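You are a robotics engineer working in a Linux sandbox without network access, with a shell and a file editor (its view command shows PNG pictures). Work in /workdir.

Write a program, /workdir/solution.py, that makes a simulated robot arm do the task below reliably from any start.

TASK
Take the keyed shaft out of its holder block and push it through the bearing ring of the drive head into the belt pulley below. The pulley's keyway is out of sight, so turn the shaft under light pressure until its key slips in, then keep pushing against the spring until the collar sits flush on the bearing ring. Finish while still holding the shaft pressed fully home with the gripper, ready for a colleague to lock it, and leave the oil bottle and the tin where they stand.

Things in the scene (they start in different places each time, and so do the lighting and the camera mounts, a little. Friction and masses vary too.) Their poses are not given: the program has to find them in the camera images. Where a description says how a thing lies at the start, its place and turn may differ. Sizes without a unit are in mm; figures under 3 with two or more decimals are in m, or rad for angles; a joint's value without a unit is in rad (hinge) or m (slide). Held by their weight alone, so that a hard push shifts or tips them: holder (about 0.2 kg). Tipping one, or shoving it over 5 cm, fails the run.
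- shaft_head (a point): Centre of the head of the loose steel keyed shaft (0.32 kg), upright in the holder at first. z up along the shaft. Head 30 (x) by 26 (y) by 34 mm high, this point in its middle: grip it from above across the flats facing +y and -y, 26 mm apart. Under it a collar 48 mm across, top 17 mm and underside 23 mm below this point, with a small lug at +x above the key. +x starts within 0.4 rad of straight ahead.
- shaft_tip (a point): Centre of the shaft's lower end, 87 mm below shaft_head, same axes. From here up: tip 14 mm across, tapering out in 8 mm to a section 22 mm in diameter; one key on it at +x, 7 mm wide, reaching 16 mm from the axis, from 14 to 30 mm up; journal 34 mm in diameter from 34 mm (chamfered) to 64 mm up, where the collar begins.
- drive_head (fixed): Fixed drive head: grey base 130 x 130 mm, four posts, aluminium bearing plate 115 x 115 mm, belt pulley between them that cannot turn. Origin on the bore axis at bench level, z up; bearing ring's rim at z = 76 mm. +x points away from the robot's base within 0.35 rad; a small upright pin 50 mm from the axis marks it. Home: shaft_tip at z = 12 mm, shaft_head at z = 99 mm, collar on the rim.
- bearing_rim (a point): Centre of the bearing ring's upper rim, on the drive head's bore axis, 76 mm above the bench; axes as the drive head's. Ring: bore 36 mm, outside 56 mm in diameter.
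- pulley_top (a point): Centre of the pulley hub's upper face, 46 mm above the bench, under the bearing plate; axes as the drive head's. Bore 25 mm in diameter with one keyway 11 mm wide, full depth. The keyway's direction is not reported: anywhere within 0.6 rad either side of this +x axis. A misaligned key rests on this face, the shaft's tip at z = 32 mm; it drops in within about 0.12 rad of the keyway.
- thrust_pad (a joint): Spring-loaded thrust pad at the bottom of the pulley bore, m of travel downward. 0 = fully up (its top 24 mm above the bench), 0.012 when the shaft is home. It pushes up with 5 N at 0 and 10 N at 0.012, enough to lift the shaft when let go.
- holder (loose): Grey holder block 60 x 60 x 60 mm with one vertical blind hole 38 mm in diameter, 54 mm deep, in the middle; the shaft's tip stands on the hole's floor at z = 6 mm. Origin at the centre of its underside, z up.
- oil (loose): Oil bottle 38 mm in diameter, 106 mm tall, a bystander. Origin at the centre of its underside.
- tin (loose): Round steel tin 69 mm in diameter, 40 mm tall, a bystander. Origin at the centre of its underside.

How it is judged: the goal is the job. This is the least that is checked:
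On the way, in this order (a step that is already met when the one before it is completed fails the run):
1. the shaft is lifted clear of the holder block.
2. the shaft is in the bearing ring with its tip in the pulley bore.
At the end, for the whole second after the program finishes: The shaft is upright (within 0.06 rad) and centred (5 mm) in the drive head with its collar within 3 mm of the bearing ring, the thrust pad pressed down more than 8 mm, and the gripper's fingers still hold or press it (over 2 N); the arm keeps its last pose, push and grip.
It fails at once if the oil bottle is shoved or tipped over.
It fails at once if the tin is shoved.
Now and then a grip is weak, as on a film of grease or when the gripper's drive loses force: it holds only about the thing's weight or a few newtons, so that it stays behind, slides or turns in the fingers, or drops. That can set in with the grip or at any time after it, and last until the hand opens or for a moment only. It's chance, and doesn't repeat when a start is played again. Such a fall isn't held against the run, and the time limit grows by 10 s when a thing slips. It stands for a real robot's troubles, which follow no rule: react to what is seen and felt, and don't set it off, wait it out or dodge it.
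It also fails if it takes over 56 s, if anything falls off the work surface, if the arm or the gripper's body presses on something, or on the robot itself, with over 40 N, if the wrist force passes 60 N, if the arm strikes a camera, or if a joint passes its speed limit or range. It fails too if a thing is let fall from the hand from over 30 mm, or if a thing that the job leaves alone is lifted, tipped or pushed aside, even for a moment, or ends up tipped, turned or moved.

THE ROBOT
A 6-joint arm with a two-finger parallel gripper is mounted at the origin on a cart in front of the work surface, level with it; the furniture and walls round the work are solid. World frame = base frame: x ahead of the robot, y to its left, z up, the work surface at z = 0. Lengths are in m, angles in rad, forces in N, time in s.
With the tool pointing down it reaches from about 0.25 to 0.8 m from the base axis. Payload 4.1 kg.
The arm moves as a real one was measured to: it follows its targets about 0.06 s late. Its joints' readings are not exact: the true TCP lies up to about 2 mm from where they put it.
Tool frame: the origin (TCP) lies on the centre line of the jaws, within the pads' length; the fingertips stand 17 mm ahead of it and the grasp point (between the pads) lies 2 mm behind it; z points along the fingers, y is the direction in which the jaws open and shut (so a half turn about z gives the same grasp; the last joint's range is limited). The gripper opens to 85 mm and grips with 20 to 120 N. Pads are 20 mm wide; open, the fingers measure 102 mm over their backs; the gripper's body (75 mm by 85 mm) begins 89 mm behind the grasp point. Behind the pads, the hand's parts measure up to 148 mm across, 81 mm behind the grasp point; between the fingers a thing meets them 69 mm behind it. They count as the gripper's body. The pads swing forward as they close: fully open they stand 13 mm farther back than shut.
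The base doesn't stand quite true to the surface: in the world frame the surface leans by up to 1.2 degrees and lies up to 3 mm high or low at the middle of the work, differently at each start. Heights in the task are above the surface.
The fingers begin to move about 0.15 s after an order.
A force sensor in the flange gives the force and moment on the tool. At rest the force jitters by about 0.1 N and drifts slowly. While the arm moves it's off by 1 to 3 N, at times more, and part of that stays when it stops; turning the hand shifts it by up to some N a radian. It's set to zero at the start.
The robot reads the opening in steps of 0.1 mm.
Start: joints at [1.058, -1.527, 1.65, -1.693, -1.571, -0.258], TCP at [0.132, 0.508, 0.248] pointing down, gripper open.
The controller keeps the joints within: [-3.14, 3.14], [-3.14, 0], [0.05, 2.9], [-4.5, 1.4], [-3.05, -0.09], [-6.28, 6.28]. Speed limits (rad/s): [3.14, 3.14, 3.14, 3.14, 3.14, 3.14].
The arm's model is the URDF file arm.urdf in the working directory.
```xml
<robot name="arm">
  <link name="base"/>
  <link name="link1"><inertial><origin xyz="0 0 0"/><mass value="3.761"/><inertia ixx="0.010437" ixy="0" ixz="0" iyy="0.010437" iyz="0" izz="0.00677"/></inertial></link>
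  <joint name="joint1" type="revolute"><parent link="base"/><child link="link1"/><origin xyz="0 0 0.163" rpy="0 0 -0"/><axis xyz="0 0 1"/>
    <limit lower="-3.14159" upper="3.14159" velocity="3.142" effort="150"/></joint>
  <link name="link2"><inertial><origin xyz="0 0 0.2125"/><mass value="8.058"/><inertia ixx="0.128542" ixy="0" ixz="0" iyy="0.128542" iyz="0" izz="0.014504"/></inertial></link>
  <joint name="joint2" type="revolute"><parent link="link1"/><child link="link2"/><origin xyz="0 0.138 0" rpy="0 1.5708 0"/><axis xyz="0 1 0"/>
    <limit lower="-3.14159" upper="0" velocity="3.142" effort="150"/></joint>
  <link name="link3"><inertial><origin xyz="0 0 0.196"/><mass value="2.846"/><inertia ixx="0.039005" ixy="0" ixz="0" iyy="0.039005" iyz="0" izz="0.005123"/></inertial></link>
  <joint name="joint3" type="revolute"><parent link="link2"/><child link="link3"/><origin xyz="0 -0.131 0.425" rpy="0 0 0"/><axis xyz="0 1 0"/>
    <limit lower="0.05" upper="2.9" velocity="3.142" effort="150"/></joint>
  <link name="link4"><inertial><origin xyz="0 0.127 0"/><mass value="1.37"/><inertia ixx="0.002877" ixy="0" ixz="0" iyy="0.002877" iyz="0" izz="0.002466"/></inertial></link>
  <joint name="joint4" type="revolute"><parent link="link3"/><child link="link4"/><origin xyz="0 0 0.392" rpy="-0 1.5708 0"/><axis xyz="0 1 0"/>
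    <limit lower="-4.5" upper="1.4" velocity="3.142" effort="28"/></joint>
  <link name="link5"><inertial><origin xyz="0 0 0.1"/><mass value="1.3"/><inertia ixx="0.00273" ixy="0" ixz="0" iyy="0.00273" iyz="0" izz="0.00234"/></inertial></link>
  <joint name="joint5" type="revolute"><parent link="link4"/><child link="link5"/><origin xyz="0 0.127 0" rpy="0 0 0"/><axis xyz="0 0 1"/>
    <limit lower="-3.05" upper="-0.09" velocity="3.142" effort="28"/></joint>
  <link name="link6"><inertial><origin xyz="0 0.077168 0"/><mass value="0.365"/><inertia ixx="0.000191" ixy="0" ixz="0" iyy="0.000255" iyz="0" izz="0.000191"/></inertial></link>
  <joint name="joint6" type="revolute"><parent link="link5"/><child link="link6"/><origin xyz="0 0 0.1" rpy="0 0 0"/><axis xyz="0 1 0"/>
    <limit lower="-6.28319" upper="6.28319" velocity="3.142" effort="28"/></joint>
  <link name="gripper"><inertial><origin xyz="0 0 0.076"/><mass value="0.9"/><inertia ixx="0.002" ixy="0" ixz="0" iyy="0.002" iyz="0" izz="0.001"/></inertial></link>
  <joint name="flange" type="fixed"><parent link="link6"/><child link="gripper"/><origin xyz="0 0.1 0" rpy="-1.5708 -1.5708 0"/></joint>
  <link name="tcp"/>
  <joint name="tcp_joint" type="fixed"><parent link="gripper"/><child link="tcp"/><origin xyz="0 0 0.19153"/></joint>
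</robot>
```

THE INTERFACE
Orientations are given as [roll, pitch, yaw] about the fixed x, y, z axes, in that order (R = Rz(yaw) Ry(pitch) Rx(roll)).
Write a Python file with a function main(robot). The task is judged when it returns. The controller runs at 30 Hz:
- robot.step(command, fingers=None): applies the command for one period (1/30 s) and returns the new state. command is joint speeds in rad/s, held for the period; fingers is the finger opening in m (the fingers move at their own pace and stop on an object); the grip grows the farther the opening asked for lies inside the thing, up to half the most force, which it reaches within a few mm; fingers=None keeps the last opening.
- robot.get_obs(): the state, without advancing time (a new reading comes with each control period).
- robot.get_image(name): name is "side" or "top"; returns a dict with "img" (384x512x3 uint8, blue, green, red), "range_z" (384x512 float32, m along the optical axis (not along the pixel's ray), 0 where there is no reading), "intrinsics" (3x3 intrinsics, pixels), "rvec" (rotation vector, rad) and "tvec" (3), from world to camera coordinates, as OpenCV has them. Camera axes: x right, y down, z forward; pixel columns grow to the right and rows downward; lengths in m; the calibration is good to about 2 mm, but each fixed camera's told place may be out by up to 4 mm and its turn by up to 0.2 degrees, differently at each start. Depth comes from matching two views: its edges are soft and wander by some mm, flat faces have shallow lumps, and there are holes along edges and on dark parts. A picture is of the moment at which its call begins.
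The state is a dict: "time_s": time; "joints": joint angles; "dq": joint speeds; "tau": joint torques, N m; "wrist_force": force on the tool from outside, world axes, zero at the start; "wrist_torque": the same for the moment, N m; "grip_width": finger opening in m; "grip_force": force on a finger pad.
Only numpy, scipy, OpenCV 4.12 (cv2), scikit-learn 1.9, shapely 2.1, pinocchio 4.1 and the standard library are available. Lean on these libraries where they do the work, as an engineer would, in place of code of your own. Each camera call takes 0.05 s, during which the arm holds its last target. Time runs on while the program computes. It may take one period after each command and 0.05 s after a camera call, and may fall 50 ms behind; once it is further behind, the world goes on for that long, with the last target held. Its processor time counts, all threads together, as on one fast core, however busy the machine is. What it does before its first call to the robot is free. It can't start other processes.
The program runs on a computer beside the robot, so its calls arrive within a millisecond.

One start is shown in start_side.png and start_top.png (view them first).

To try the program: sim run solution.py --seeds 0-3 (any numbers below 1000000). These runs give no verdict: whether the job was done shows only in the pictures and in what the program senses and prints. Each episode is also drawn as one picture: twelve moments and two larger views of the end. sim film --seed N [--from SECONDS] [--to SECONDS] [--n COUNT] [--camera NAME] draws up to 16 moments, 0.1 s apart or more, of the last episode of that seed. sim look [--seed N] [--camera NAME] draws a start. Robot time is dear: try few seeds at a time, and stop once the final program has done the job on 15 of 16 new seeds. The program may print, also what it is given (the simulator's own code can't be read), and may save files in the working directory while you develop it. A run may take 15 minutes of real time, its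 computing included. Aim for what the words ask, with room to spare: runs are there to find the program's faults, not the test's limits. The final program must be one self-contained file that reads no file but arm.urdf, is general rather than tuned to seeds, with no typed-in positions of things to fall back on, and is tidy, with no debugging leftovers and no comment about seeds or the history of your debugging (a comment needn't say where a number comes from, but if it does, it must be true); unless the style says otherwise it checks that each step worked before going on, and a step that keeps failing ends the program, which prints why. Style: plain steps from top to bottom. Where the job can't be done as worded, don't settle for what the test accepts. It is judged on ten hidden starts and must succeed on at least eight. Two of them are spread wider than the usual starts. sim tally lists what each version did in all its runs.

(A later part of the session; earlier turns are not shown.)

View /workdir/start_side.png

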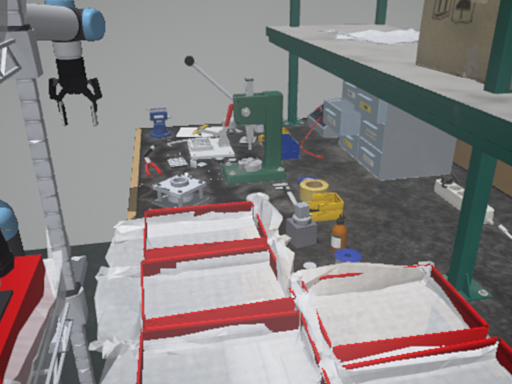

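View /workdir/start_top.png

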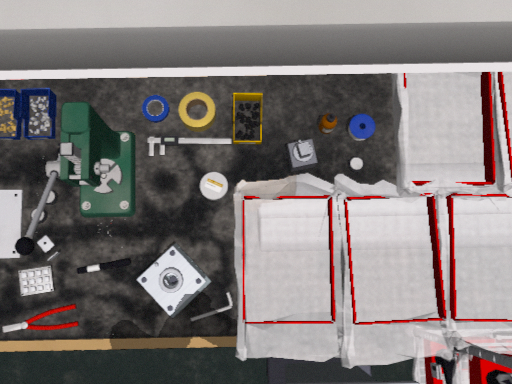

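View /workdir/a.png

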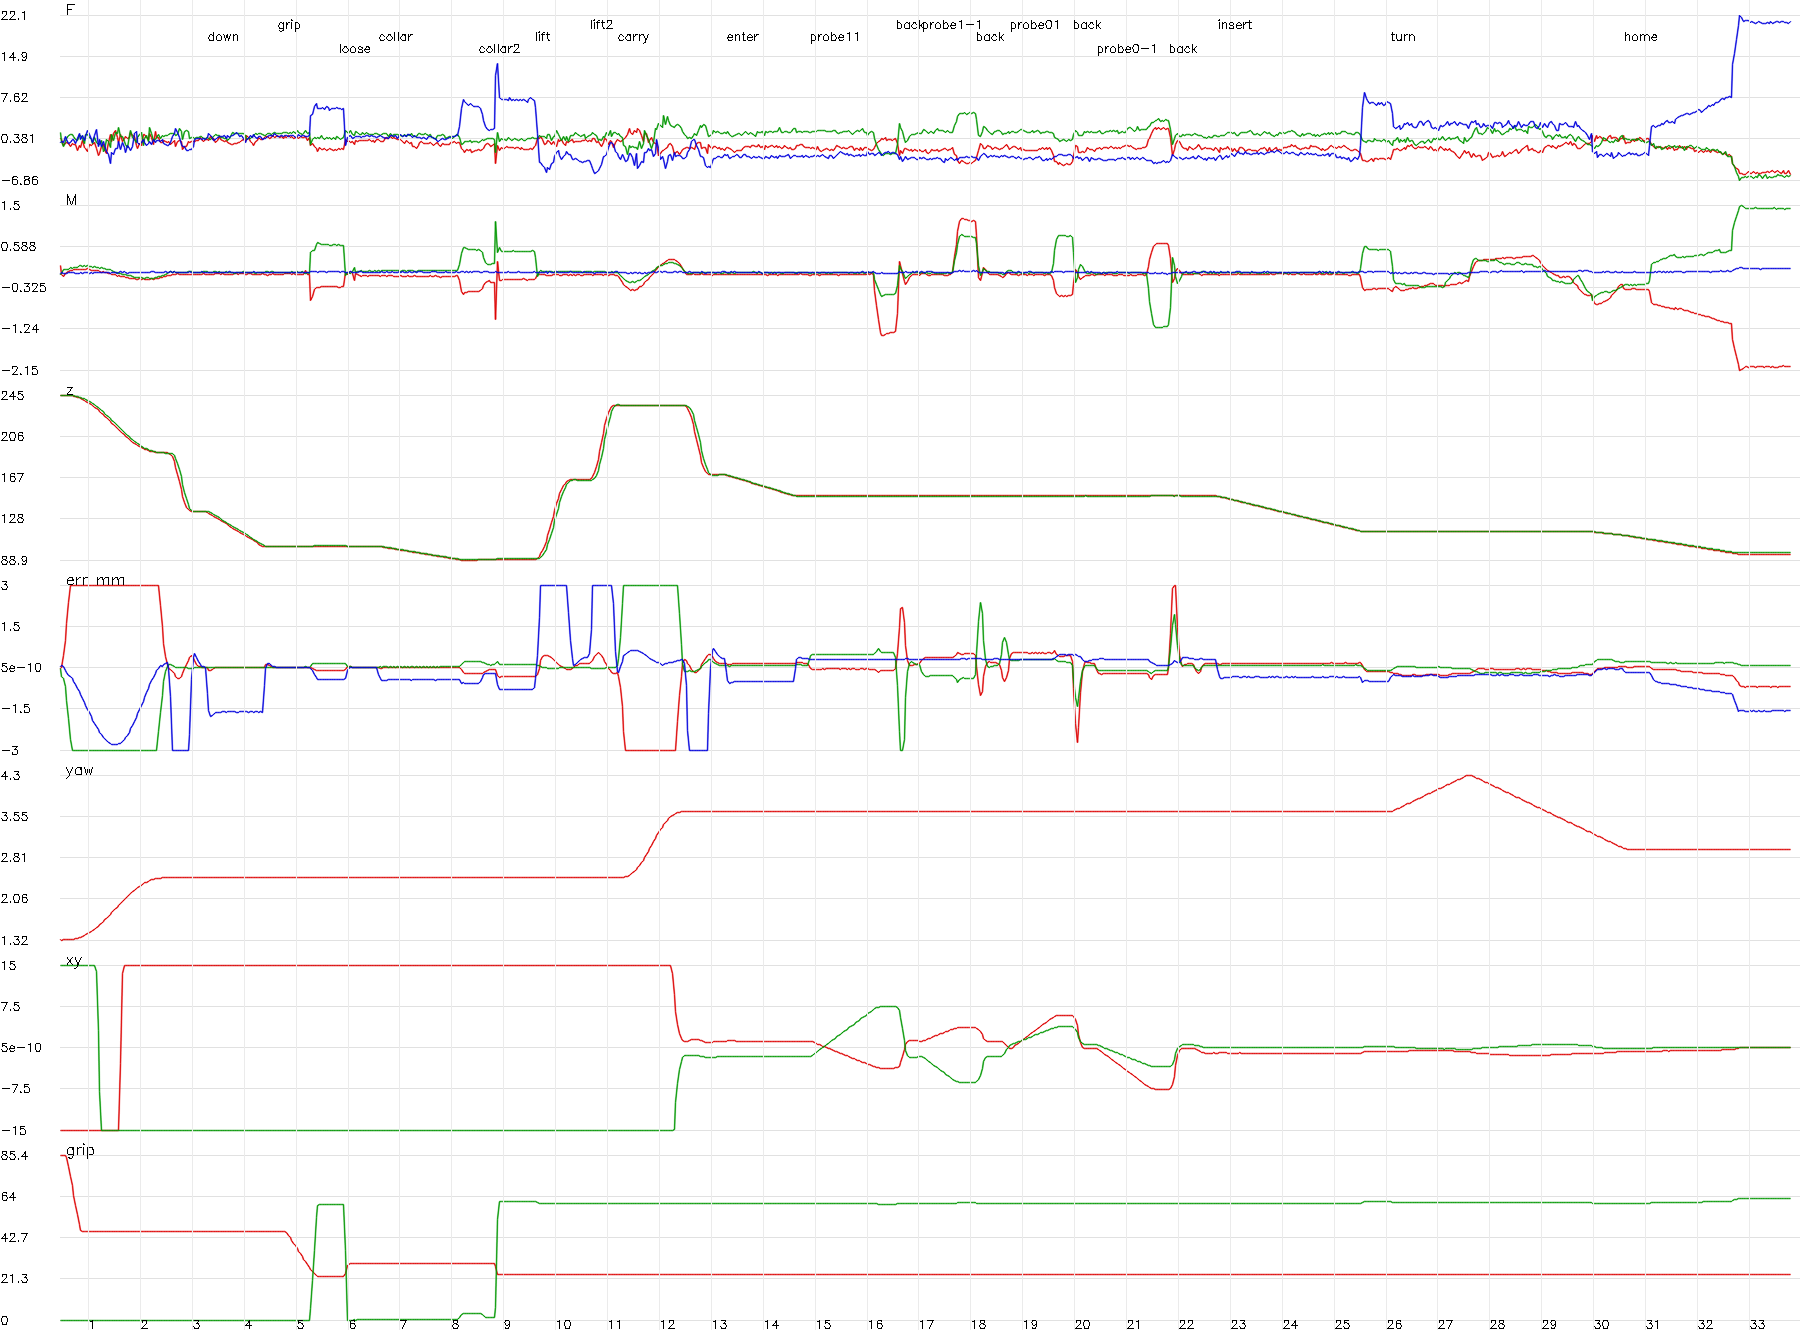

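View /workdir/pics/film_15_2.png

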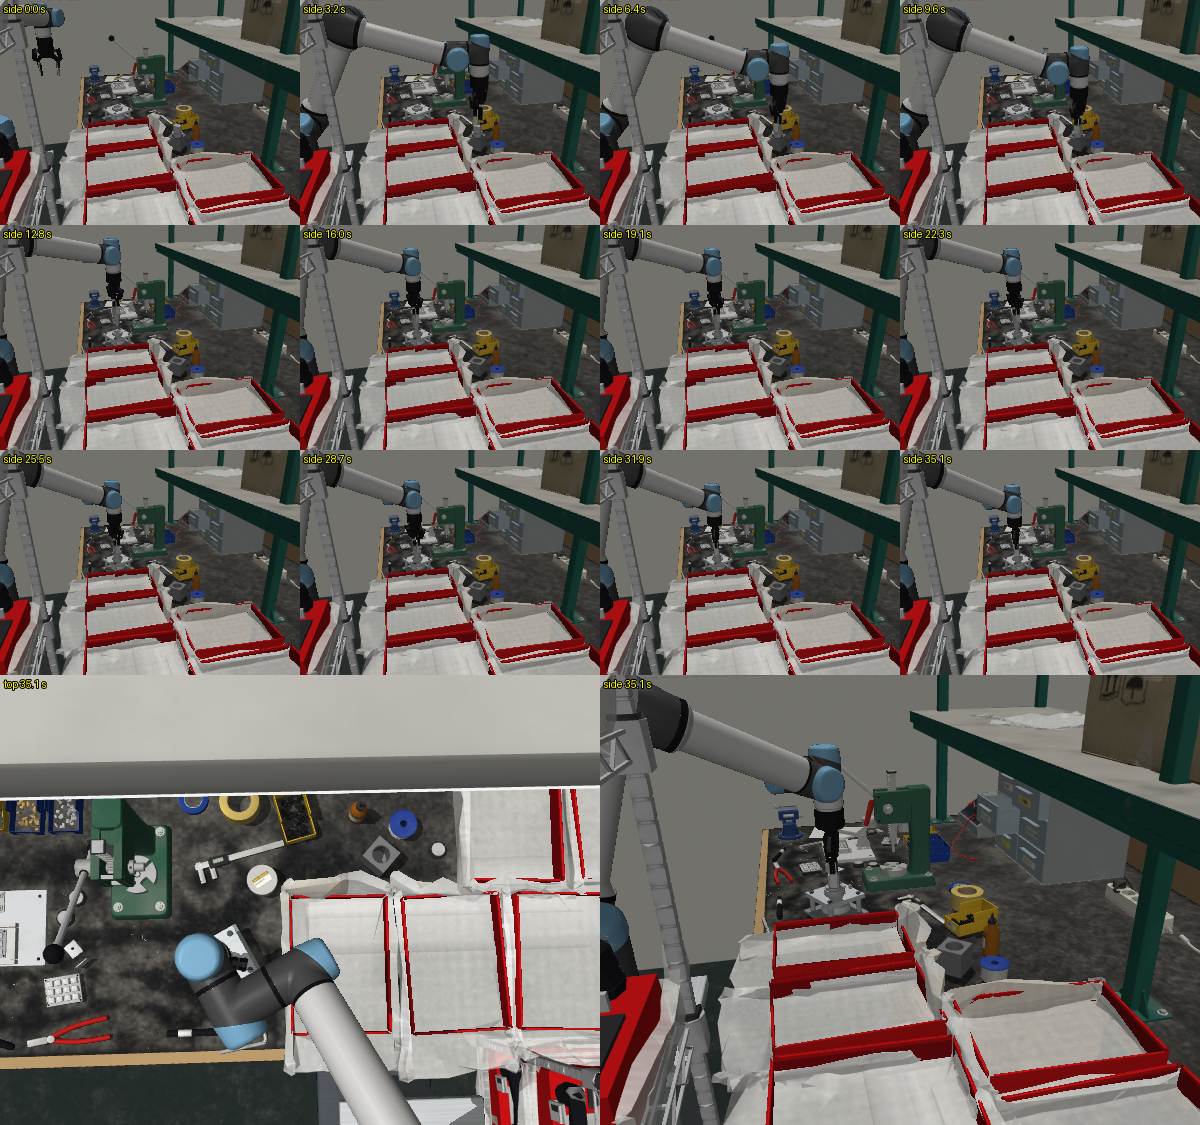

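```bash
cd /workdir; python - <<'E'
import pickle,numpy as np
np.set_printoptions(linewidth=250,precision=3,suppress=True)
L=pickle.load(open('logs/exp1827.pkl','rb'))
for a,b,k in((3.0,5.5,3),(8,11,2),(12.6,16.8,4),(25.2,33,4)):
    for l in [l for l in L if a<l[1]<b][::k]: print(l[0],round(l[1],2),(l[3][2]*1000).round(2),l[3][3].round(2),l[4],l[5],round(l[6]*1000,2),round(l[7],1))
    print()
E
```

```text
go 3.02 134.62 2.44 [-0.039  0.674 -0.984] [-0.044  0.013  0.002] 46.05 0.0
go 3.12 134.79 2.44 [0.146 0.674 0.421] [-0.032 -0.003  0.009] 46.05 0.0
go 3.22 134.97 2.44 [-0.087  0.5    0.347] [-0.022  0.022  0.003] 46.05 0.0
down 3.32 134.57 2.44 [0.097 0.429 1.248] [-0.033  0.001  0.004] 46.05 0.0
down 3.42 131.7 2.44 [0.458 0.794 0.127] [-0.039  0.02   0.004] 46.05 0.0
down 3.52 128.62 2.44 [0.714 1.024 0.705] [-0.013  0.019  0.004] 46.05 0.0
down 3.62 125.61 2.44 [-0.079  0.455  0.988] [-0.045  0.012  0.011] 46.05 0.0
down 3.72 122.61 2.44 [-0.366  0.363  0.555] [-0.032  0.002  0.025] 46.05 0.0
down 3.82 119.61 2.44 [-0.516  1.244  1.118] [-0.023 -0.005  0.012] 46.05 0.0
down 3.92 116.61 2.44 [-0.35   1.252  0.835] [-0.023  0.003  0.007] 46.05 0.0
down 4.02 113.62 2.44 [-0.138  0.897 -0.236] [-0.027  0.014  0.005] 46.05 0.0
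down 4.12 110.62 2.44 [-0.063  0.482  0.907] [-0.02   0.004  0.002] 46.05 0.0
down 4.22 107.61 2.44 [-0.019  1.344  0.549] [-0.027 -0.004  0.017] 46.05 0.0
down 4.32 104.61 2.44 [0.241 1.261 0.738] [-0.027  0.014 -0.004] 46.05 0.0
down 4.42 102.04 2.44 [0.712 0.932 0.454] [-0.03   0.03   0.004] 46.05 0.0
down 4.52 101.92 2.44 [0.56  1.19  0.903] [-0.029  0.021  0.003] 46.05 0.0
down 4.62 102.0 2.44 [0.842 1.325 0.989] [-0.03   0.009  0.008] 46.05 0.0
grip 4.72 102.01 2.44 [0.812 1.333 0.951] [-0.034  0.007  0.014] 46.05 0.0
grip 4.82 102.01 2.44 [0.671 1.439 0.901] [-0.024  0.014  0.006] 45.05 0.0
grip 4.92 102.01 2.44 [0.798 1.385 0.964] [-0.032  0.03   0.005] 41.04 0.0
grip 5.02 102.01 2.44 [0.589 1.773 0.732] [-0.029  0.025  0.013] 36.89 0.0
grip 5.12 102.01 2.44 [0.559 1.12  0.977] [-0.028  0.024  0.011] 32.89 0.0
grip 5.22 102.01 2.44 [0.107 1.38  0.803] [-0.039  0.015  0.01 ] 28.74 0.0
grip 5.32 102.13 2.44 [-0.49   0.196  4.613] [-0.515  0.503  0.022] 24.88 20.2
grip 5.42 102.44 2.44 [-1.886  0.636  5.696] [-0.332  0.669  0.017] 22.45 59.5

collar 8.02 90.72 2.44 [-0.347  0.48   0.719] [-0.08   0.052  0.001] 29.03 0.1
collar 8.08 90.18 2.44 [-0.418  1.161  0.963] [-0.068  0.056  0.019] 29.03 0.1
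collar 8.15 89.64 2.44 [-0.287  0.588  2.587] [-0.18   0.188  0.011] 29.03 1.2
collar 8.22 89.5 2.44 [-1.763 -0.406  7.209] [-0.481  0.564  0.025] 29.03 3.5
collar 8.28 89.52 2.44 [-1.559 -0.025  6.493] [-0.426  0.538  0.023] 29.03 3.4
collar 8.35 89.52 2.44 [-1.558 -0.006  6.479] [-0.406  0.521  0.018] 29.03 3.3
collar 8.42 89.53 2.44 [-1.771 -0.028  6.078] [-0.41   0.524  0.033] 29.03 3.3
collar 8.48 89.53 2.44 [-1.669 -0.118  6.046] [-0.409  0.5    0.024] 29.03 3.3
collar2 8.55 89.54 2.44 [-1.599 -0.052  5.725] [-0.395  0.5    0.009] 29.03 3.1
collar2 8.62 89.6 2.44 [-1.36  -0.013  3.538] [-0.291  0.338  0.022] 29.03 2.2
collar2 8.68 89.65 2.44 [-0.517  0.496  2.032] [-0.195  0.188  0.027] 29.03 1.2
collar2 8.75 89.65 2.44 [-0.935  0.378  2.021] [-0.224  0.188  0.015] 29.03 1.2
collar2 8.82 89.64 2.44 [-0.485  0.282  2.192] [-0.213  0.2    0.006] 29.03 1.3
collar2 8.88 90.05 2.44 [-0.77   1.462 13.547] [0.26  0.453 0.014] 23.74 51.8
collar2 8.95 90.23 2.44 [-1.229  0.347  7.206] [-0.161  0.47   0.009] 23.31 61.3
collar2 9.02 90.22 2.44 [-1.278  0.203  7.316] [-0.153  0.47   0.007] 23.31 61.3
collar2 9.08 90.22 2.44 [-1.149  0.534  7.143] [-0.15   0.474  0.022] 23.31 61.3
collar2 9.15 90.22 2.44 [-1.128  0.126  7.154] [-0.148  0.478  0.001] 23.31 61.3
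collar2 9.22 90.22 2.44 [-1.249  0.435  7.133] [-0.146  0.48   0.015] 23.31 61.3
collar2 9.28 90.22 2.44 [-1.15   0.112  7.154] [-0.141  0.48   0.018] 23.31 61.3
collar2 9.35 90.22 2.44 [-1.116  0.443  7.053] [-0.147  0.478  0.008] 23.31 61.3
collar2 9.42 90.22 2.44 [-1.53   0.135  7.11 ] [-0.151  0.467  0.001] 23.31 61.3
collar2 9.48 90.22 2.44 [-1.528  0.503  7.334] [-0.152  0.465  0.016] 23.31 61.3
collar2 9.55 90.22 2.44 [-1.419  0.525  7.334] [-0.153  0.489  0.009] 23.31 61.3
lift 9.62 90.25 2.44 [-0.869  0.416  5.815] [-0.121  0.33   0.007] 23.31 61.3
lift 9.68 90.6 2.44 [ 0.508  0.995 -3.803] [-0.043  0.037  0.015] 23.31 60.2
lift 9.75 93.0 2.44 [ 0.275  0.691 -4.347] [-0.041  0.035  0.013] 23.31 60.2
lift 9.82 99.05 2.44 [-0.491  0.487 -5.556] [-0.054  0.024  0.019] 23.31 60.2
lift 9.88 108.24 2.44 [-0.057  1.064 -5.039] [-0.053  0.023  0.022] 23.31 60.2
lift 9.95 119.62 2.44 [-0.148  0.714 -3.763] [-0.044  0.014  0.005] 23.31 60.2
lift 10.02 131.86 2.44 [-0.953  1.761 -2.109] [-0.045  0.017  0.022] 23.31 60.2
lift 10.08 143.51 2.44 [-0.112  0.796 -2.554] [-0.052  0.025  0.013] 23.31 60.2
lift 10.15 153.19 2.44 [-0.521  0.801 -2.702] [-0.04   0.032  0.01 ] 23.31 60.2
lift 10.22 159.95 2.44 [-0.021  0.725 -1.837] [-0.036  0.022  0.014] 23.31 60.2
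lift 10.28 163.49 2.44 [ 0.024  1.013 -2.464] [-0.04   0.024  0.021] 23.31 60.2
lift 10.35 164.44 2.44 [-0.2    1.019 -3.223] [-0.032  0.029 -0.001] 23.31 60.2
lift 10.42 164.35 2.44 [-0.177  1.104 -3.278] [-0.044  0.023  0.009] 23.31 60.2
lift 10.48 164.22 2.44 [-0.031  0.802 -3.684] [-0.054  0.038 -0.001] 23.31 60.2
lift 10.55 164.18 2.44 [ 0.022  1.158 -3.569] [-0.045  0.008  0.019] 23.31 60.2
lift 10.62 164.18 2.44 [-0.088  0.765 -3.353] [-0.044  0.025  0.01 ] 23.31 60.2
lift2 10.68 164.26 2.44 [-0.175  1.042 -4.269] [-0.048  0.035  0.015] 23.31 60.2
lift2 10.75 166.16 2.44 [ 0.416  1.08  -5.731] [-0.042  0.03  -0.009] 23.31 60.2
lift2 10.82 173.16 2.44 [-0.107  0.071 -5.223] [-0.045  0.03   0.006] 23.31 60.2
lift2 10.88 185.97 2.44 [-1.021  0.157 -4.113] [-0.048  0.032  0.018] 23.31 60.2
lift2 10.95 202.14 2.44 [ 0.344  0.539 -2.704] [-0.046  0.029  0.017] 23.31 60.2

carry 12.62 230.2 -2.65 [-1.159  0.479 -0.114] [-0.036 -0.015  0.016] 23.31 60.3
carry 12.75 207.01 -2.65 [-0.276  1.886 -1.564] [-0.028  0.003  0.009] 23.31 60.3
carry 12.88 179.14 -2.65 [-1.137  2.619 -4.247] [-0.047  0.001 -0.009] 23.31 60.2
carry 13.02 168.91 -2.65 [-1.347  1.351 -3.558] [-0.054  0.011  0.008] 23.31 60.2
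carry 13.15 169.14 -2.65 [-1.081  1.485 -2.672] [-0.033 -0.002  0.012] 23.31 60.2
enter 13.28 169.19 -2.65 [-1.217  1.287 -2.541] [-0.04   0.002  0.007] 23.31 60.2
enter 13.42 167.57 -2.65 [-1.719  0.829 -2.694] [-0.041 -0.001  0.016] 23.31 60.2
enter 13.55 165.53 -2.65 [-1.751  1.36  -2.823] [-0.027  0.006  0.016] 23.31 60.2
enter 13.68 163.53 -2.65 [-0.943  1.563 -2.739] [-0.038  0.012  0.01 ] 23.31 60.2
enter 13.82 161.53 -2.65 [-0.776  1.12  -2.665] [-0.034  0.019  0.01 ] 23.31 60.2
enter 13.95 159.52 -2.65 [-1.092  1.487 -2.931] [-0.044 -0.001  0.008] 23.31 60.2
enter 14.08 157.53 -2.65 [-1.141  1.543 -2.944] [-0.05  -0.001 -0.003] 23.31 60.2
enter 14.22 155.53 -2.65 [-1.097  1.693 -2.938] [-0.042  0.01   0.004] 23.31 60.2
enter 14.35 153.53 -2.65 [-1.351  1.501 -2.712] [-0.042 -0.005  0.006] 23.31 60.2
enter 14.48 151.53 -2.65 [-1.399  1.415 -2.453] [-0.031  0.004  0.009] 23.31 60.2
enter 14.62 149.56 -2.65 [-1.253  2.118 -2.484] [-0.027 -0.011  0.006] 23.31 60.2
enter 14.75 149.18 -2.65 [-0.605  1.418 -2.517] [-0.033 -0.002  0.015] 23.31 60.2
probe11 14.88 149.22 -2.65 [-1.082  1.564 -2.975] [-0.06  -0.007  0.006] 23.31 60.2
probe11 15.02 149.22 -2.65 [-1.424  1.593 -2.782] [-0.032  0.008  0.016] 23.31 60.2
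probe11 15.15 149.23 -2.65 [-1.612  1.878 -2.403] [-0.045  0.005  0.011] 23.31 60.2
probe11 15.28 149.22 -2.65 [-1.628  1.673 -2.586] [-0.042 -0.008  0.013] 23.31 60.2
probe11 15.42 149.23 -2.65 [-0.862  1.442 -2.632] [-0.033  0.007  0.005] 23.31 60.2
probe11 15.55 149.22 -2.65 [-1.16   1.712 -2.288] [-0.032  0.006  0.002] 23.31 60.2
probe11 15.68 149.22 -2.65 [-0.909  1.554 -2.449] [-0.046  0.001  0.006] 23.31 60.2
probe11 15.82 149.22 -2.65 [-1.362  1.803 -2.636] [-0.039  0.004  0.017] 23.31 60.2
probe11 15.95 149.22 -2.65 [-1.201  1.473 -2.561] [-0.041 -0.012  0.016] 23.31 60.2
probe11 16.08 149.22 -2.65 [-1.627  1.64  -2.243] [-0.026  0.007  0.002] 23.31 60.2
probe11 16.22 149.22 -2.65 [-0.178 -1.54  -1.948] [-1.033 -0.379 -0.006] 23.31 60.0
probe11 16.35 149.23 -2.65 [ 0.573 -2.28  -2.075] [-1.369 -0.49  -0.005] 23.31 59.9
probe11 16.48 149.22 -2.65 [ 0.147 -2.163 -2.05 ] [-1.327 -0.474 -0.017] 23.31 59.9
back 16.62 149.22 -2.65 [-2.557  3.125 -3.267] [0.252 0.152 0.019] 23.31 60.3
back 16.75 149.21 -2.65 [-1.316 -0.236 -2.671] [-0.259 -0.128  0.018] 23.31 60.3

insert 25.22 119.87 -2.65 [-1.009  1.584 -3.001] [-0.04  -0.003  0.013] 23.31 60.2
insert 25.35 118.27 -2.65 [-1.715  1.171 -3.441] [-0.041  0.006  0.021] 23.31 60.2
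insert 25.48 116.67 -2.65 [-2.015  1.362 -2.605] [-0.043  0.009  0.019] 23.31 60.2
insert 25.62 115.98 -2.65 [-3.598 -0.295  7.508] [-0.37   0.574  0.018] 23.31 61.3
insert 25.75 116.02 -2.65 [-3.676 -0.084  6.813] [-0.341  0.515  0.015] 23.31 61.3
insert 25.88 116.03 -2.65 [-3.022  0.076  6.375] [-0.356  0.515  0.034] 23.31 61.3
insert 26.02 116.03 -2.65 [-3.253 -0.19   6.875] [-0.351  0.506  0.031] 23.31 61.3
turn 26.15 116.11 -2.63 [-1.442  0.087  2.595] [-0.354 -0.144 -0.008] 23.31 60.7
turn 26.28 116.11 -2.57 [-1.695  0.222  2.04 ] [-0.385 -0.235 -0.018] 23.31 60.7
turn 26.42 116.1 -2.51 [-0.835  0.646  3.291] [-0.377 -0.271 -0.016] 23.31 60.7
turn 26.55 116.1 -2.45 [-1.329 -0.669  2.31 ] [-0.349 -0.284  0.001] 23.31 60.7
turn 26.68 116.1 -2.39 [-1.169 -0.053  3.361] [-0.307 -0.324 -0.011] 23.31 60.7
turn 26.82 116.11 -2.33 [-1.463  0.192  3.551] [-0.269 -0.306 -0.016] 23.31 60.7
turn 26.95 116.11 -2.27 [-1.497  0.165  2.294] [-0.276 -0.3   -0.024] 23.31 60.7
turn 27.08 116.09 -2.21 [-1.32   0.862  2.57 ] [-0.289 -0.326 -0.017] 23.31 60.7
turn 27.22 116.08 -2.15 [-1.304  0.541  2.755] [-0.271 -0.124 -0.039] 23.31 60.7
turn 27.35 116.09 -2.09 [-2.585  0.565  2.87 ] [-0.249 -0.006 -0.023] 23.31 60.7
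turn 27.48 116.09 -2.03 [-1.946 -0.525  2.933] [-0.213 -0.049 -0.008] 23.31 60.8
turn 27.62 116.09 -1.99 [-2.195  0.342  2.665] [-0.088 -0.049  0.002] 23.31 60.8
turn 27.75 116.09 -2.04 [-2.812  2.347  2.925] [0.259 0.307 0.013] 23.31 61.0
turn 27.88 116.09 -2.1 [-3.308  1.22   3.111] [0.286 0.268 0.025] 23.31 61.0
turn 28.02 116.09 -2.16 [-2.159  2.064  2.659] [0.296 0.264 0.017] 23.31 61.0
turn 28.15 116.08 -2.22 [-2.494  1.789  2.993] [0.326 0.263 0.017] 23.31 61.0
turn 28.28 116.1 -2.28 [-2.731  1.375  2.716] [0.327 0.189 0.039] 23.31 61.0
turn 28.42 116.1 -2.34 [-2.176  1.927  2.782] [0.342 0.178 0.033] 23.31 61.0
turn 28.55 116.09 -2.4 [-2.133  2.032  3.357] [0.343 0.225 0.022] 23.31 61.0
turn 28.68 116.1 -2.46 [-1.019  1.828  2.703] [0.355 0.197 0.026] 23.31 61.0
turn 28.82 116.1 -2.52 [-1.364  2.411  3.352] [0.379 0.177 0.019] 23.31 61.0
turn 28.95 116.12 -2.58 [-2.035  1.943  2.719] [0.283 0.133 0.029] 23.31 61.0
turn 29.08 116.1 -2.64 [-0.977  0.532  2.556] [ 0.067 -0.017  0.03 ] 23.31 61.0
turn 29.22 116.1 -2.7 [-0.865  0.167  3.053] [-0.005 -0.16   0.037] 23.31 60.9
turn 29.35 116.08 -2.76 [-0.953  1.128  3.032] [-0.098 -0.204  0.026] 23.31 60.8
turn 29.48 116.06 -2.82 [-0.329  0.492  3.061] [-0.086 -0.234  0.038] 23.31 60.8
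turn 29.62 116.04 -2.88 [-0.385  0.464  2.407] [-0.212 -0.139  0.034] 23.31 60.8
turn 29.75 115.99 -2.94 [-1.36   0.18   2.224] [-0.398 -0.139  0.054] 23.31 60.7
turn 29.88 115.87 -3.0 [-0.431 -0.6    1.035] [-0.495 -0.406  0.048] 23.31 60.6
turn 30.02 115.42 -3.06 [-0.052 -1.333 -2.221] [-0.686 -0.528  0.013] 23.31 60.2
turn 30.15 114.63 -3.12 [ 0.519 -0.228 -2.328] [-0.671 -0.444  0.016] 23.31 60.1
turn 30.28 113.89 3.1 [ 0.715 -0.078 -2.413] [-0.589 -0.432  0.018] 23.31 60.1
turn 30.42 113.2 3.04 [ 0.623  0.288 -2.677] [-0.422 -0.393  0.032] 23.31 60.1
turn 30.55 112.48 2.98 [ 0.423  0.965 -2.815] [-0.268 -0.295  0.019] 23.31 60.1
home 30.68 111.57 2.96 [-0.212  0.327 -1.947] [-0.363 -0.27   0.001] 23.31 60.2
home 30.82 110.49 2.96 [ 0.423  0.155 -2.138] [-0.367 -0.274  0.006] 23.31 60.2
home 30.95 109.42 2.96 [ 0.186 -0.001 -2.428] [-0.373 -0.252  0.001] 23.31 60.2
home 31.08 108.35 2.96 [ 0.149 -0.062 -0.844] [-0.412 -0.181  0.006] 23.31 60.4
home 31.22 107.62 2.96 [-1.374 -0.991  2.563] [-0.709  0.248  0.01 ] 23.31 60.7
home 31.35 106.61 2.96 [-1.261 -1.316  2.948] [-0.756  0.317  0.021] 23.31 60.7
home 31.48 105.57 2.96 [-1.254 -0.942  3.206] [-0.785  0.375  0.02 ] 23.31 60.7
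home 31.62 104.56 2.96 [-1.425 -1.008  4.067] [-0.81   0.343  0.02 ] 23.31 60.8
home 31.75 103.54 2.96 [-0.934 -1.69   4.578] [-0.827  0.345  0.015] 23.31 60.9
home 31.88 102.51 2.96 [-1.282 -0.838  4.847] [-0.876  0.361  0.027] 23.31 61.0
home 32.02 101.49 2.96 [-2.111 -1.197  5.549] [-0.923  0.377  0.032] 23.31 61.0
home 32.15 100.46 2.96 [-1.672 -1.438  5.759] [-0.963  0.398  0.032] 23.31 61.1
home 32.28 99.43 2.96 [-1.536 -1.495  6.421] [-1.02   0.454  0.034] 23.31 61.1
home 32.42 98.39 2.96 [-1.876 -2.005  6.926] [-1.066  0.515  0.03 ] 23.31 61.2
home 32.55 97.37 2.96 [-2.445 -1.899  7.589] [-1.104  0.46   0.036] 23.31 61.2
home 32.68 96.35 2.96 [-3.907 -3.987 13.394] [-1.481  0.93   0.059] 23.31 62.0
home 32.82 96.14 2.96 [-5.782 -6.855 22.089] [-2.153  1.474  0.107] 23.31 63.1
home 32.95 96.15 2.96 [-5.665 -6.39  21.045] [-2.079  1.426  0.091] 23.31 63.0
```

```bash
cd /workdir; cat > solution.py <<'E'
"""Move the keyed shaft from its holder into the drive head and hold it pressed home.

The top camera finds the parts to within some millimetres; heights, the bore's centre and the
keyway are then found by touch. Poses are [x, y, z, yaw] in the bench's frame, in m and rad.
"""
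import cv2
import numpy as np
import pinocchio as pin
import shapely
from scipy import ndimage, optimize
from scipy.spatial.transform import Rotation

DT = 1 / 30
UP = np.array([0.0, 0.0, 1.0])

# Heights of the centre of the shaft's head above the bench.
HEAD_IN_HOLDER = 0.093
HEAD_HOME = 0.099
HEAD_KEY_ON_PULLEY = 0.119
HEAD_TIP_IN_RING = 0.153
HEAD_TIP_AT_RIM = 0.163
HEAD_CARRIED = 0.245

# Finger openings.
OPEN, LOOSE, SHUT, EMPTY = 0.046, 0.030, 0.010, 0.018

TURNING_PUSH = 8.0
HOME_PUSH = 20.0
SENSOR_TO_SHAFT = 0.27

# The height map, and the parts as rings of (inner radius, outer radius, lowest, highest).
CELL = 0.003
MAP_LOW, MAP_HIGH = np.array([0.2, -0.5]), np.array([0.85, 0.75])
DRIVE_PROFILE = [(0, 0.009, 0.005, 0.052), (0.022, 0.052, 0.050, 0.082), (0.092, 0.100, -0.02, 0.045)]
SHAFT_IN_HOLDER_PROFILE = [(0, 0.010, 0.096, 0.118), (0.022, 0.029, 0.045, 0.090), (0.044, 0.052, -0.02, 0.048)]


class Setback(Exception):
    """A step did not work, but the job can be taken up again."""


class GiveUp(Exception):
    """The job cannot go on."""


# ---------------------------------------------------------------- geometry

def turn(angle):
    return Rotation.from_rotvec(angle * UP).as_matrix()


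def box(x0, x1, half_y):
    return np.array([[x0, -half_y], [x1, -half_y], [x1, half_y], [x0, half_y]])


def circle(radius, count):
    angles = np.linspace(0, 2 * np.pi, count, endpoint=False)
    return radius * np.column_stack([np.cos(angles), np.sin(angles)])


def place(outline, xy, yaw, z):
    """Points of a level outline, set down at a pose."""
    return np.column_stack([outline, np.zeros(len(outline))]) @ turn(yaw).T + [xy[0], xy[1], z]


def straddle(outline, step):
    """Points just inside and just outside a counter-clockwise outline."""
    ring = shapely.get_coordinates(shapely.segmentize(shapely.LinearRing(outline), step))
    along = np.diff(ring, axis=0)
    outward = along[:, ::-1] * [1, -1] / np.linalg.norm(along, axis=1, keepdims=True)
    middle = ring[:-1] + along / 2
    return middle - 0.0015 * outward, middle + 0.0015 * outward


HEAD = box(-0.015, 0.015, 0.013)
HEAD_EDGE = straddle(HEAD, 0.002)
COLLAR_EDGE = straddle(circle(0.024, 20), 0.002)
LUG_EDGE = straddle(box(0.023, 0.030, 0.003), 0.001)
BOLTS = box(-0.045, 0.045, 0.045)


# ---------------------------------------------------------------- seeing

class View:
    """A few pictures of one camera, averaged."""

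    def __init__(self, robot, name):
        shots = [robot.get_image(name) for _ in range(4)]
        self.grey = np.mean([cv2.cvtColor(s["img"], cv2.COLOR_BGR2GRAY) for s in shots], axis=0, dtype=np.float32)
        depths = np.array([s["range_z"] for s in shots])
        self.valid = (depths.min(axis=0) > 0) & (np.ptp(depths, axis=0) < 0.04)
        self.depth = depths.mean(axis=0)
        self.K = np.asarray(shots[0]["intrinsics"])
        self.R = Rotation.from_rotvec(np.ravel(shots[0]["rvec"])).as_matrix()
        self.t = np.ravel(shots[0]["tvec"])

    def on(self, bench):
        """Work in the bench's frame from here on."""
        self.R, self.t = self.R @ bench.rotation, self.R @ bench.translation + self.t
        return self

    def points(self):
        v, u = np.nonzero(self.valid)
        rays = np.column_stack([u, v, np.ones(len(u))]) @ np.linalg.inv(self.K).T
        return (rays * self.depth[v, u, None] - self.t) @ self.R

    def pixels(self, points):
        p = (points @ self.R.T + self.t) @ self.K.T
        return p[..., :2] / p[..., 2:]

    def shade(self, pixels):
        return ndimage.map_coordinates(self.grey, [pixels[..., 1], pixels[..., 0]], order=1, mode="nearest")


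def find_bench(view):
    """The bench's frame, from a plane through the dark points near z = 0."""
    p = view.points()
    dark = view.grey[view.valid] < 110
    p = p[dark & (abs(p[:, 2]) < 0.025) & (p[:, 0] > 0.27) & (p[:, 0] < MAP_HIGH[0])][::4]
    if len(p) < 500:
        raise GiveUp("the bench is not in sight")
    A = np.column_stack([p[:, :2], np.ones(len(p))])
    slope_x, slope_y, height = optimize.least_squares(
        lambda w: A @ w - p[:, 2], np.zeros(3), jac=lambda w: A, loss="cauchy", f_scale=0.002).x
    return pin.SE3(Rotation.from_rotvec([slope_y, -slope_x, 0]).as_matrix(), height * UP)


def match_profile(view, profile):
    """Where the heights best fit a profile of rings, and how well (0 to 1)."""
    p = view.points()
    p = p[np.all((p[:, :2] > MAP_LOW) & (p[:, :2] < MAP_HIGH), axis=1) & (p[:, 2] < 0.45)]
    heights = np.full(np.ceil((MAP_HIGH - MAP_LOW) / CELL).astype(int), np.nan, np.float32)
    np.fmax.at(heights, tuple(((p[:, :2] - MAP_LOW) / CELL).astype(int).T), p[:, 2])
    seen = np.isfinite(heights).astype(np.float32)
    score = np.ones_like(heights)
    for inner, outer, low, high in profile:
        n = int(outer / CELL)
        radius = CELL * np.hypot(*np.mgrid[-n:n + 1, -n:n + 1])
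        ring = ((radius >= inner) & (radius <= outer)).astype(np.float32)
        fits = ((heights > low) & (heights < high)).astype(np.float32)
        score *= cv2.filter2D(fits, -1, ring) / np.maximum(cv2.filter2D(seen, -1, ring), 0.5 * ring.sum())
    score = ndimage.gaussian_filter(score, 1)
    cell = np.unravel_index(score.argmax(), score.shape)
    return MAP_LOW + CELL * (np.array(cell) + 0.5), score.max()


def refine(score, start):
    """The [x, y, yaw] near start with the highest score."""
    simplex = start + np.vstack([np.zeros(3), np.diag([0.0015, 0.0015, 0.04])])
    return optimize.minimize(lambda p: -score(p), start, method="Nelder-Mead",
                             options={"initial_simplex": simplex, "maxfev": 70}).x


def find_drive(view):
    """The drive head's [x, y, yaw], from the four dark bolts and the pin on its plate."""
    rough, match = match_profile(view, DRIVE_PROFILE)
    if match < 0.6:
        raise GiveUp("the drive head is not in sight")
    on_bolts, round_bolts = ((BOLTS[:, None] + circle(r, 8)).reshape(-1, 2) for r in (0.004, 0.009))

    def shades(outline, p):
        return view.shade(view.pixels(place(outline, p[:2], p[2], 0.066)))

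    def bolt_contrast(p):
        return shades(round_bolts, p).mean() - shades(on_bolts, p).mean()

    pose = refine(bolt_contrast, max((np.r_[rough, yaw] for yaw in np.arange(0, np.pi / 2, 0.03)), key=bolt_contrast))
    pin_patch = np.mgrid[0.046:0.0545:0.001, -0.005:0.0055:0.001].reshape(2, -1).T
    quarter_turns = [pose + [0, 0, k * np.pi / 2] for k in (-1, 0, 1)]
    return max(quarter_turns, key=lambda p: shades(pin_patch, p).std())


def shaft_edges(view, xy, yaw, z):
    """Pixels on the lighter and on the darker side of the visible edges of head, collar and lug."""
    top, foot = z + 0.017, z - 0.017
    head = shapely.MultiPoint(view.pixels(np.vstack([place(HEAD, xy, yaw, h) for h in (top, foot)]))).convex_hull
    pairs = [np.stack([view.pixels(place(side, xy, yaw, top)) for side in HEAD_EDGE])]
    for edge in (HEAD_EDGE[::-1], COLLAR_EDGE, LUG_EDGE):
        pair = np.stack([view.pixels(place(side, xy, yaw, foot)) for side in edge])
        pairs.append(pair[:, ~shapely.contains_xy(head, *pair[0].T)])
    return np.concatenate(pairs, axis=1)


def fit_shaft(view, rough, z, likely_yaw):
    """The pose of an upright shaft whose head is near rough, at height z."""
    def contrast(pairs):
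        light, dark = view.shade(pairs)
        return np.tanh(4 * (light - dark) / (light + dark + 1)).mean(axis=-1)

    yaws = likely_yaw + np.arange(-1.3, 1.35, 0.1)
    offsets = np.mgrid[-7:8, -7:8].reshape(2, -1).T * 0.001
    shifts = view.pixels(place(offsets, rough, 0, z)) - view.pixels(np.r_[rough, z])
    scores = np.array([contrast(shaft_edges(view, rough, yaw, z)[:, None] + shifts[:, None]) for yaw in yaws])
    i, j = np.unravel_index(scores.argmax(), scores.shape)
    x, y, yaw = refine(lambda p: contrast(shaft_edges(view, p[:2], p[2], z)), np.r_[rough + offsets[j], yaws[i]])
    return np.array([x, y, z, yaw])


def find_shaft(view, drive):
    """The shaft's pose, and whether it stands in the drive head rather than in the holder."""
    p = view.points()
    over_bore = p[(np.linalg.norm(p[:, :2] - drive[:2], axis=1) < 0.03) & (p[:, 2] > 0.1) & (p[:, 2] < 0.2)]
    if len(over_bore) > 40:
        top = np.percentile(over_bore[:, 2], 85)
        head = over_bore[over_bore[:, 2] > top - 0.008]
        return fit_shaft(view, head[:, :2].mean(axis=0), top - 0.014, drive[2]), True
    rough, match = match_profile(view, SHAFT_IN_HOLDER_PROFILE)
    if match < 0.3:
        raise GiveUp("the shaft stands neither in the holder nor in the drive head")
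    return fit_shaft(view, rough, HEAD_IN_HOLDER, 0.0), False


# ---------------------------------------------------------------- moving and feeling

class Arm:
    """The arm with its tool square to the bench. Its yaw is that of the key of a shaft in the hand."""

    def __init__(self, robot, model, bench):
        self.robot, self.model, self.data, self.bench = robot, model, model.createData(), bench
        self.frame = model.getFrameId("tcp")
        self.state = robot.get_obs()
        self.joint_target = np.array(self.state["joints"])
        tcp = self.tcp(self.joint_target)
        self.target = np.r_[tcp.translation, np.arctan2(tcp.rotation[1, 0], tcp.rotation[0, 0])]
        self.zero = np.zeros(6)
        self.holding = False
        self.z_offset = 0.0  # height of the TCP over the head's centre, as the joints report it

    def tcp(self, joints):
        pin.framesForwardKinematics(self.model, self.data, joints)
        return self.bench.actInv(self.data.oMf[self.frame])

    def position(self):
        return self.tcp(np.asarray(self.state["joints"])).translation - self.z_offset * UP

    def wrench(self):
        to_bench = self.bench.rotation.T
        return np.r_[to_bench @ self.state["wrist_force"], to_bench @ self.state["wrist_torque"]] - self.zero

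    def push(self):
        return self.wrench()[2]

    def side_force(self):
        """The sideways force below the hand, from the moment, which is far quieter than the force."""
        moment = self.wrench()[3:]
        return np.array([-moment[1], moment[0]]) / SENSOR_TO_SHAFT

    def step(self, target, fingers=None):
        goal = pin.SE3(turn(target[3]) @ np.diag([1.0, -1.0, -1.0]), target[:3] + self.z_offset * UP)
        joints = self.joint_target.copy()
        for _ in range(2):
            error = pin.log6(self.tcp(joints).actInv(goal)).vector
            joints += np.linalg.solve(pin.computeFrameJacobian(self.model, self.data, joints, self.frame), error)
        speeds = (joints - self.joint_target) / DT
        speeds /= max(1.0, abs(speeds).max() / 2.4)
        self.joint_target += speeds * DT
        self.target = target
        self.state = self.robot.step(speeds, fingers)
        if self.holding and self.state["grip_width"] < EMPTY:
            self.holding = False
            raise Setback("the shaft slipped out of the fingers")

    def wait(self, seconds, fingers=None):
        for _ in range(round(seconds / DT)):
            self.step(self.target, fingers)

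    def tare(self):
        self.wait(0.13)
        readings = []
        for _ in range(4):
            self.step(self.target)
            readings.append(self.wrench())
        self.zero = self.zero + np.mean(readings, axis=0)

    def move(self, xy=None, z=None, yaw=None, fingers=None):
        """A smooth straight move through free space; what is not given stays."""
        start, goal = self.target, self.target.copy()
        for part, value in ((slice(2), xy), (2, z), (3, yaw)):
            if value is not None:
                goal[part] = value
        distance = np.linalg.norm((goal - start)[:3])
        count = int(max(distance / 0.35, np.sqrt(distance / 0.25), abs(goal[3] - start[3]) / 1.0, 0.2) / DT)
        for s in np.arange(1, count + 1) / count:
            self.step(start + (goal - start) * s ** 3 * (10 - 15 * s + 6 * s ** 2), fingers)

    def glide(self, down=0.0, spin=0.0, fingers=None, give=0.0012):
        """One period of going down and turning, giving way to sideways forces."""
        aside = np.clip(give * self.side_force(), -0.015, 0.015)
        self.step(self.target + np.r_[aside, -down, spin] * DT, fingers)

    def press(self, push, spin=0.0):
        """One period of pressing down with the given force."""
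        self.glide(np.clip(0.0008 * (push - self.push()), -0.01, 0.015), spin)

    def sink(self, z, speed, push=4.0):
        """Go down to z, slowing while pushed sideways. False if something bears the hand up first."""
        for _ in range(int(((self.target[2] - z) / speed + 2.0) / DT)):
            if self.target[2] <= z:
                return True
            if self.push() > push:
                return False
            self.glide(speed * np.clip(1.2 - np.linalg.norm(self.side_force()) / 4, 0.1, 1))
        return False

    def feel_wall(self, direction):
        """Move sideways until the shaft touches something; where that was."""
        for _ in range(int(0.022 / 0.013 / DT)):
            self.step(self.target + np.r_[0.013 * direction, 0, 0] * DT)
            if self.side_force() @ direction < -0.6:
                return self.position()[:2]
        raise Setback("the shaft's tip is not in the bearing ring")


# ---------------------------------------------------------------- the steps

def grip_shaft(arm, shaft):
    """Grip the head across its flats, with the fingertips just above the collar."""
    xy, z, yaw = shaft[:2], shaft[2], shaft[3]
    arm.move(xy, z + 0.09, yaw, OPEN)
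    arm.move(z=z + 0.045)
    arm.tare()
    if not arm.sink(z + 0.010, 0.035):
        raise Setback("the fingers landed on top of the head")
    for opening in np.r_[np.linspace(OPEN, LOOSE, 18), [LOOSE] * 5]:
        arm.glide(fingers=opening, give=0.012)
    if arm.sink(z - 0.016, 0.012, push=3.0):
        raise Setback("the fingertips did not find the collar")
    arm.wait(0.1)
    collar = arm.position()[2]
    arm.move(z=collar + 0.0008)
    arm.wait(0.5, SHUT)
    if not EMPTY < arm.state["grip_width"] < 0.0262:
        raise Setback("the fingers did not close on the head's flats")
    arm.holding = True


def lift_shaft(arm):
    """Draw the shaft straight up out of the holder, whose known depth corrects the camera's heights."""
    arm.z_offset += arm.position()[2] - HEAD_IN_HOLDER
    arm.target[2] = HEAD_IN_HOLDER
    arm.move(z=HEAD_CARRIED)


def enter_ring(arm, drive):
    """Bring the tip into the bearing ring, trying round about if it lands on the rim."""
    yaw = drive[2] - 0.55
    arm.move(drive[:2], yaw=yaw)
    arm.move(z=HEAD_TIP_AT_RIM + 0.03)
    arm.tare()
    for spot in place(np.vstack([[0, 0], -circle(0.009, 6)]), drive[:2], yaw, 0):
        arm.move(spot[:2])
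        if arm.sink(HEAD_TIP_IN_RING, 0.025):
            return
        arm.move(z=arm.target[2] + 0.006)
    raise Setback("the tip does not enter the bearing ring")


def centre_in_ring(arm):
    """Touch the bore on both sides, across the key and then along it, and go to the middle."""
    for direction in turn(arm.target[3]).T[[1, 0], :2]:
        start = arm.target[:2]
        one_side = arm.feel_wall(direction)
        arm.move(start)
        other_side = arm.feel_wall(-direction)
        arm.move((one_side + other_side) / 2)
        print("span", np.linalg.norm(one_side - other_side))


def find_keyway(arm, drive):
    """Lower the key onto the pulley and turn it under light pressure until it slips in."""
    keyed = HEAD_KEY_ON_PULLEY - 0.006
    if arm.sink(HEAD_KEY_ON_PULLEY + 0.005, 0.025) and arm.sink(keyed, 0.012, push=4.0):
        return
    if arm.position()[2] > HEAD_KEY_ON_PULLEY + 0.006:
        raise Setback("the shaft stopped short of the pulley")
    for way, reach in ((1, 0.85), (-1, 0.95)):
        for _ in range(int(6 / DT)):
            if arm.position()[2] < keyed:
                return
            if way * (arm.target[3] - drive[2]) > reach:
                break
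            free_to_turn = arm.push() > TURNING_PUSH / 2 and way * arm.wrench()[5] > -0.3
            arm.press(TURNING_PUSH, 0.45 * way if free_to_turn else 0.0)
    raise Setback("the key did not find the keyway")


def press_home(arm):
    """Push against the spring until the collar stops on the ring, and stay there."""
    arm.sink(HEAD_HOME + 0.003, 0.015, push=HOME_PUSH)
    settled = 0
    for _ in range(int(4 / DT)):
        arm.press(HOME_PUSH)
        settled = settled + 1 if abs(arm.push() - HOME_PUSH) < 2 else 0
        if settled * DT > 0.4:
            break
    else:
        raise Setback("the shaft did not come to rest")
    if abs(arm.position()[2] - HEAD_HOME) > 0.006:
        raise Setback("the shaft stopped short of home")


def main(robot):
    model = pin.buildModelFromUrdf("arm.urdf")
    try:
        view = View(robot, "top")
        bench = find_bench(view)
        drive = find_drive(view.on(bench))
        arm = Arm(robot, model, bench)
        parked = arm.target.copy()
        for _ in range(3):
            shaft, in_drive = find_shaft(view, drive)
            print("seen", shaft, in_drive, drive)
            try:
                grip_shaft(arm, shaft)
                print("gripped", arm.position() - shaft[:3], arm.state["grip_width"])
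                if not in_drive:
                    lift_shaft(arm)
                    enter_ring(arm, drive)
                    centre_in_ring(arm)
                    print("centred", arm.position()[:2] - drive[:2])
                find_keyway(arm, drive)
                print("keyway", arm.target[3] - drive[2])
                press_home(arm)
                print("home", arm.position()[2] - HEAD_HOME, arm.wrench())
                return
            except Setback as setback:
                print(arm.state["time_s"], setback)
                if arm.holding:
                    raise GiveUp("stuck")
                arm.wait(0.4, OPEN)
                arm.move(z=HEAD_CARRIED)
                arm.move(parked[:2])
                view = View(robot, "top").on(bench)
    except GiveUp as reason:
        print("Stopped:", reason)
E
cat > devtail.py <<'E'

import pickle, os, sys
_main = main
def main(robot):
    L=[];I=[];A=[]
    class R:
        def get_obs(s): return robot.get_obs()
        def get_image(s,n):
            im=robot.get_image(n);I.append((n,robot.get_obs()['time_s'],im));return im
        def step(s,c,f=None):
            if A: f=FAULT(A[0],L,f)
            o=robot.step(c,f)
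            fr=sys._getframe(1);a=fr.f_locals['self']
            if not A:A.append(a)
            while fr.f_back.f_code.co_name!='main': fr=fr.f_back
            a.state=o
            L.append((fr.f_code.co_name,o['time_s'],a.target.copy(),np.r_[a.position(),a.target[3]],a.wrench()[:3],a.wrench()[3:],o['grip_width'],o['grip_force'],np.array(o['wrist_force'])))
            return o
    try: _main(R())
    finally:
        pickle.dump(L,open(f'logs/l{os.getpid()}.pkl','wb'));pickle.dump(I,open(f'logs/i{os.getpid()}.pkl','wb'))
        print('log',os.getpid(),' '.join(f'{l[0]}@{l[1]:.1f}' for i,l in enumerate(L) if i==0 or L[i-1][0]!=l[0]))
def FAULT(a,L,f): return f
np.set_printoptions(precision=4,suppress=True,linewidth=200)
E
cat solution.py devtail.py > dev.py; sim run dev.py --seeds 0,1,3,5
```

```text
seed 0: ran (22.08 s, 0.22 s of it while the program computed)
  peaks (forces smoothed over 0.04 s; joint_speed as a share of its limit): {'wrist_N': 16.25, 'joint_speed': 0.37}
  printed:
    seen [ 0.696   0.1509  0.093  -0.5052] False [0.4013 0.4556 0.4498]
    gripped [-0.0002  0.0008 -0.0057] 0.023309
    span 0.014079048572383117
    span 0.014577600547076403
    centred [-0.0037  0.0014]
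    keyway 0.24500000000000044
    home 0.00022355309200146334 [-0.1436  3.5143 19.5759 -0.0378  0.0015  0.0083]
    log 1910 grip_shaft@0.5 lift_shaft@7.0 enter_ring@7.8 centre_in_ring@11.7 find_keyway@14.9 press_home@19.1
seed 1: ran (21.38 s, 0.28 s of it while the program computed)
  peaks (forces smoothed over 0.04 s; joint_speed as a share of its limit): {'wrist_N': 16.06, 'joint_speed': 0.42}
  printed:
    seen [ 0.6903 -0.0074  0.093   0.2122] False [0.4858 0.4238 0.8753]
    gripped [ 0.0007 -0.0027 -0.0029] 0.023309
    span 0.01533553509751932
    span 0.014583884595391991
    centred [ 0.0003 -0.0062]
    keyway -0.18999999999999972
    home 0.0005809663814215354 [ 1.4566 -0.3342 19.7149 -0.005   0.0295  0.0238]
    log 1914 grip_shaft@0.5 lift_shaft@7.2 enter_ring@7.9 centre_in_ring@11.8 find_keyway@15.2 press_home@18.4
seed 3: ran (20.04 s, 0.21 s of it while the program computed)
  peaks (forces smoothed over 0.04 s; joint_speed as a share of its limit): {'wrist_N': 16.15, 'joint_speed': 0.43}
  printed:
    seen [ 0.705  -0.0182  0.093  -0.2598] False [0.5069 0.4306 0.7116]
    gripped [-0.0005  0.0002 -0.0028] 0.023452
    span 0.013999336022268681
    span 0.0145296966516462
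    centred [0.0006 0.0017]
    keyway -0.55
    home 0.0015558771012648687 [ 0.8058  0.5041 19.8122 -0.0175  0.0447  0.0473]
    log 1911 grip_shaft@0.4 lift_shaft@7.1 enter_ring@7.9 centre_in_ring@11.8 find_keyway@15.0 press_home@17.1
seed 5: ran (24.06 s, 0.23 s of it while the program computed)
  peaks (forces smoothed over 0.04 s; joint_speed as a share of its limit): {'wrist_N': 16.87, 'joint_speed': 0.56}
  printed:
    seen [0.5391 0.3196 0.093  0.5141] False [0.4598 0.4644 0.5761]
    gripped [ 0.0007 -0.0014 -0.0011] 0.025168000000000003
    span 0.0111109908822549
    span 0.009749294766691652
    centred [-0.004  -0.0006]
    keyway -0.49000000000000005
    home 0.0039037785977625167 [ 0.7714  0.4521 20.0585 -0.0369  0.001   0.0167]
    log 1913 grip_shaft@0.5 lift_shaft@6.1 enter_ring@6.9 centre_in_ring@10.2 find_keyway@12.8 press_home@21.4
seed 0 drawn, picture: /workdir/pics/film_19_0.png
seed 1 drawn, picture: /workdir/pics/film_19_1.png
seed 3 drawn, picture: /workdir/pics/film_19_3.png
seed 5 drawn, picture: /workdir/pics/film_19_5.png
4 run
```

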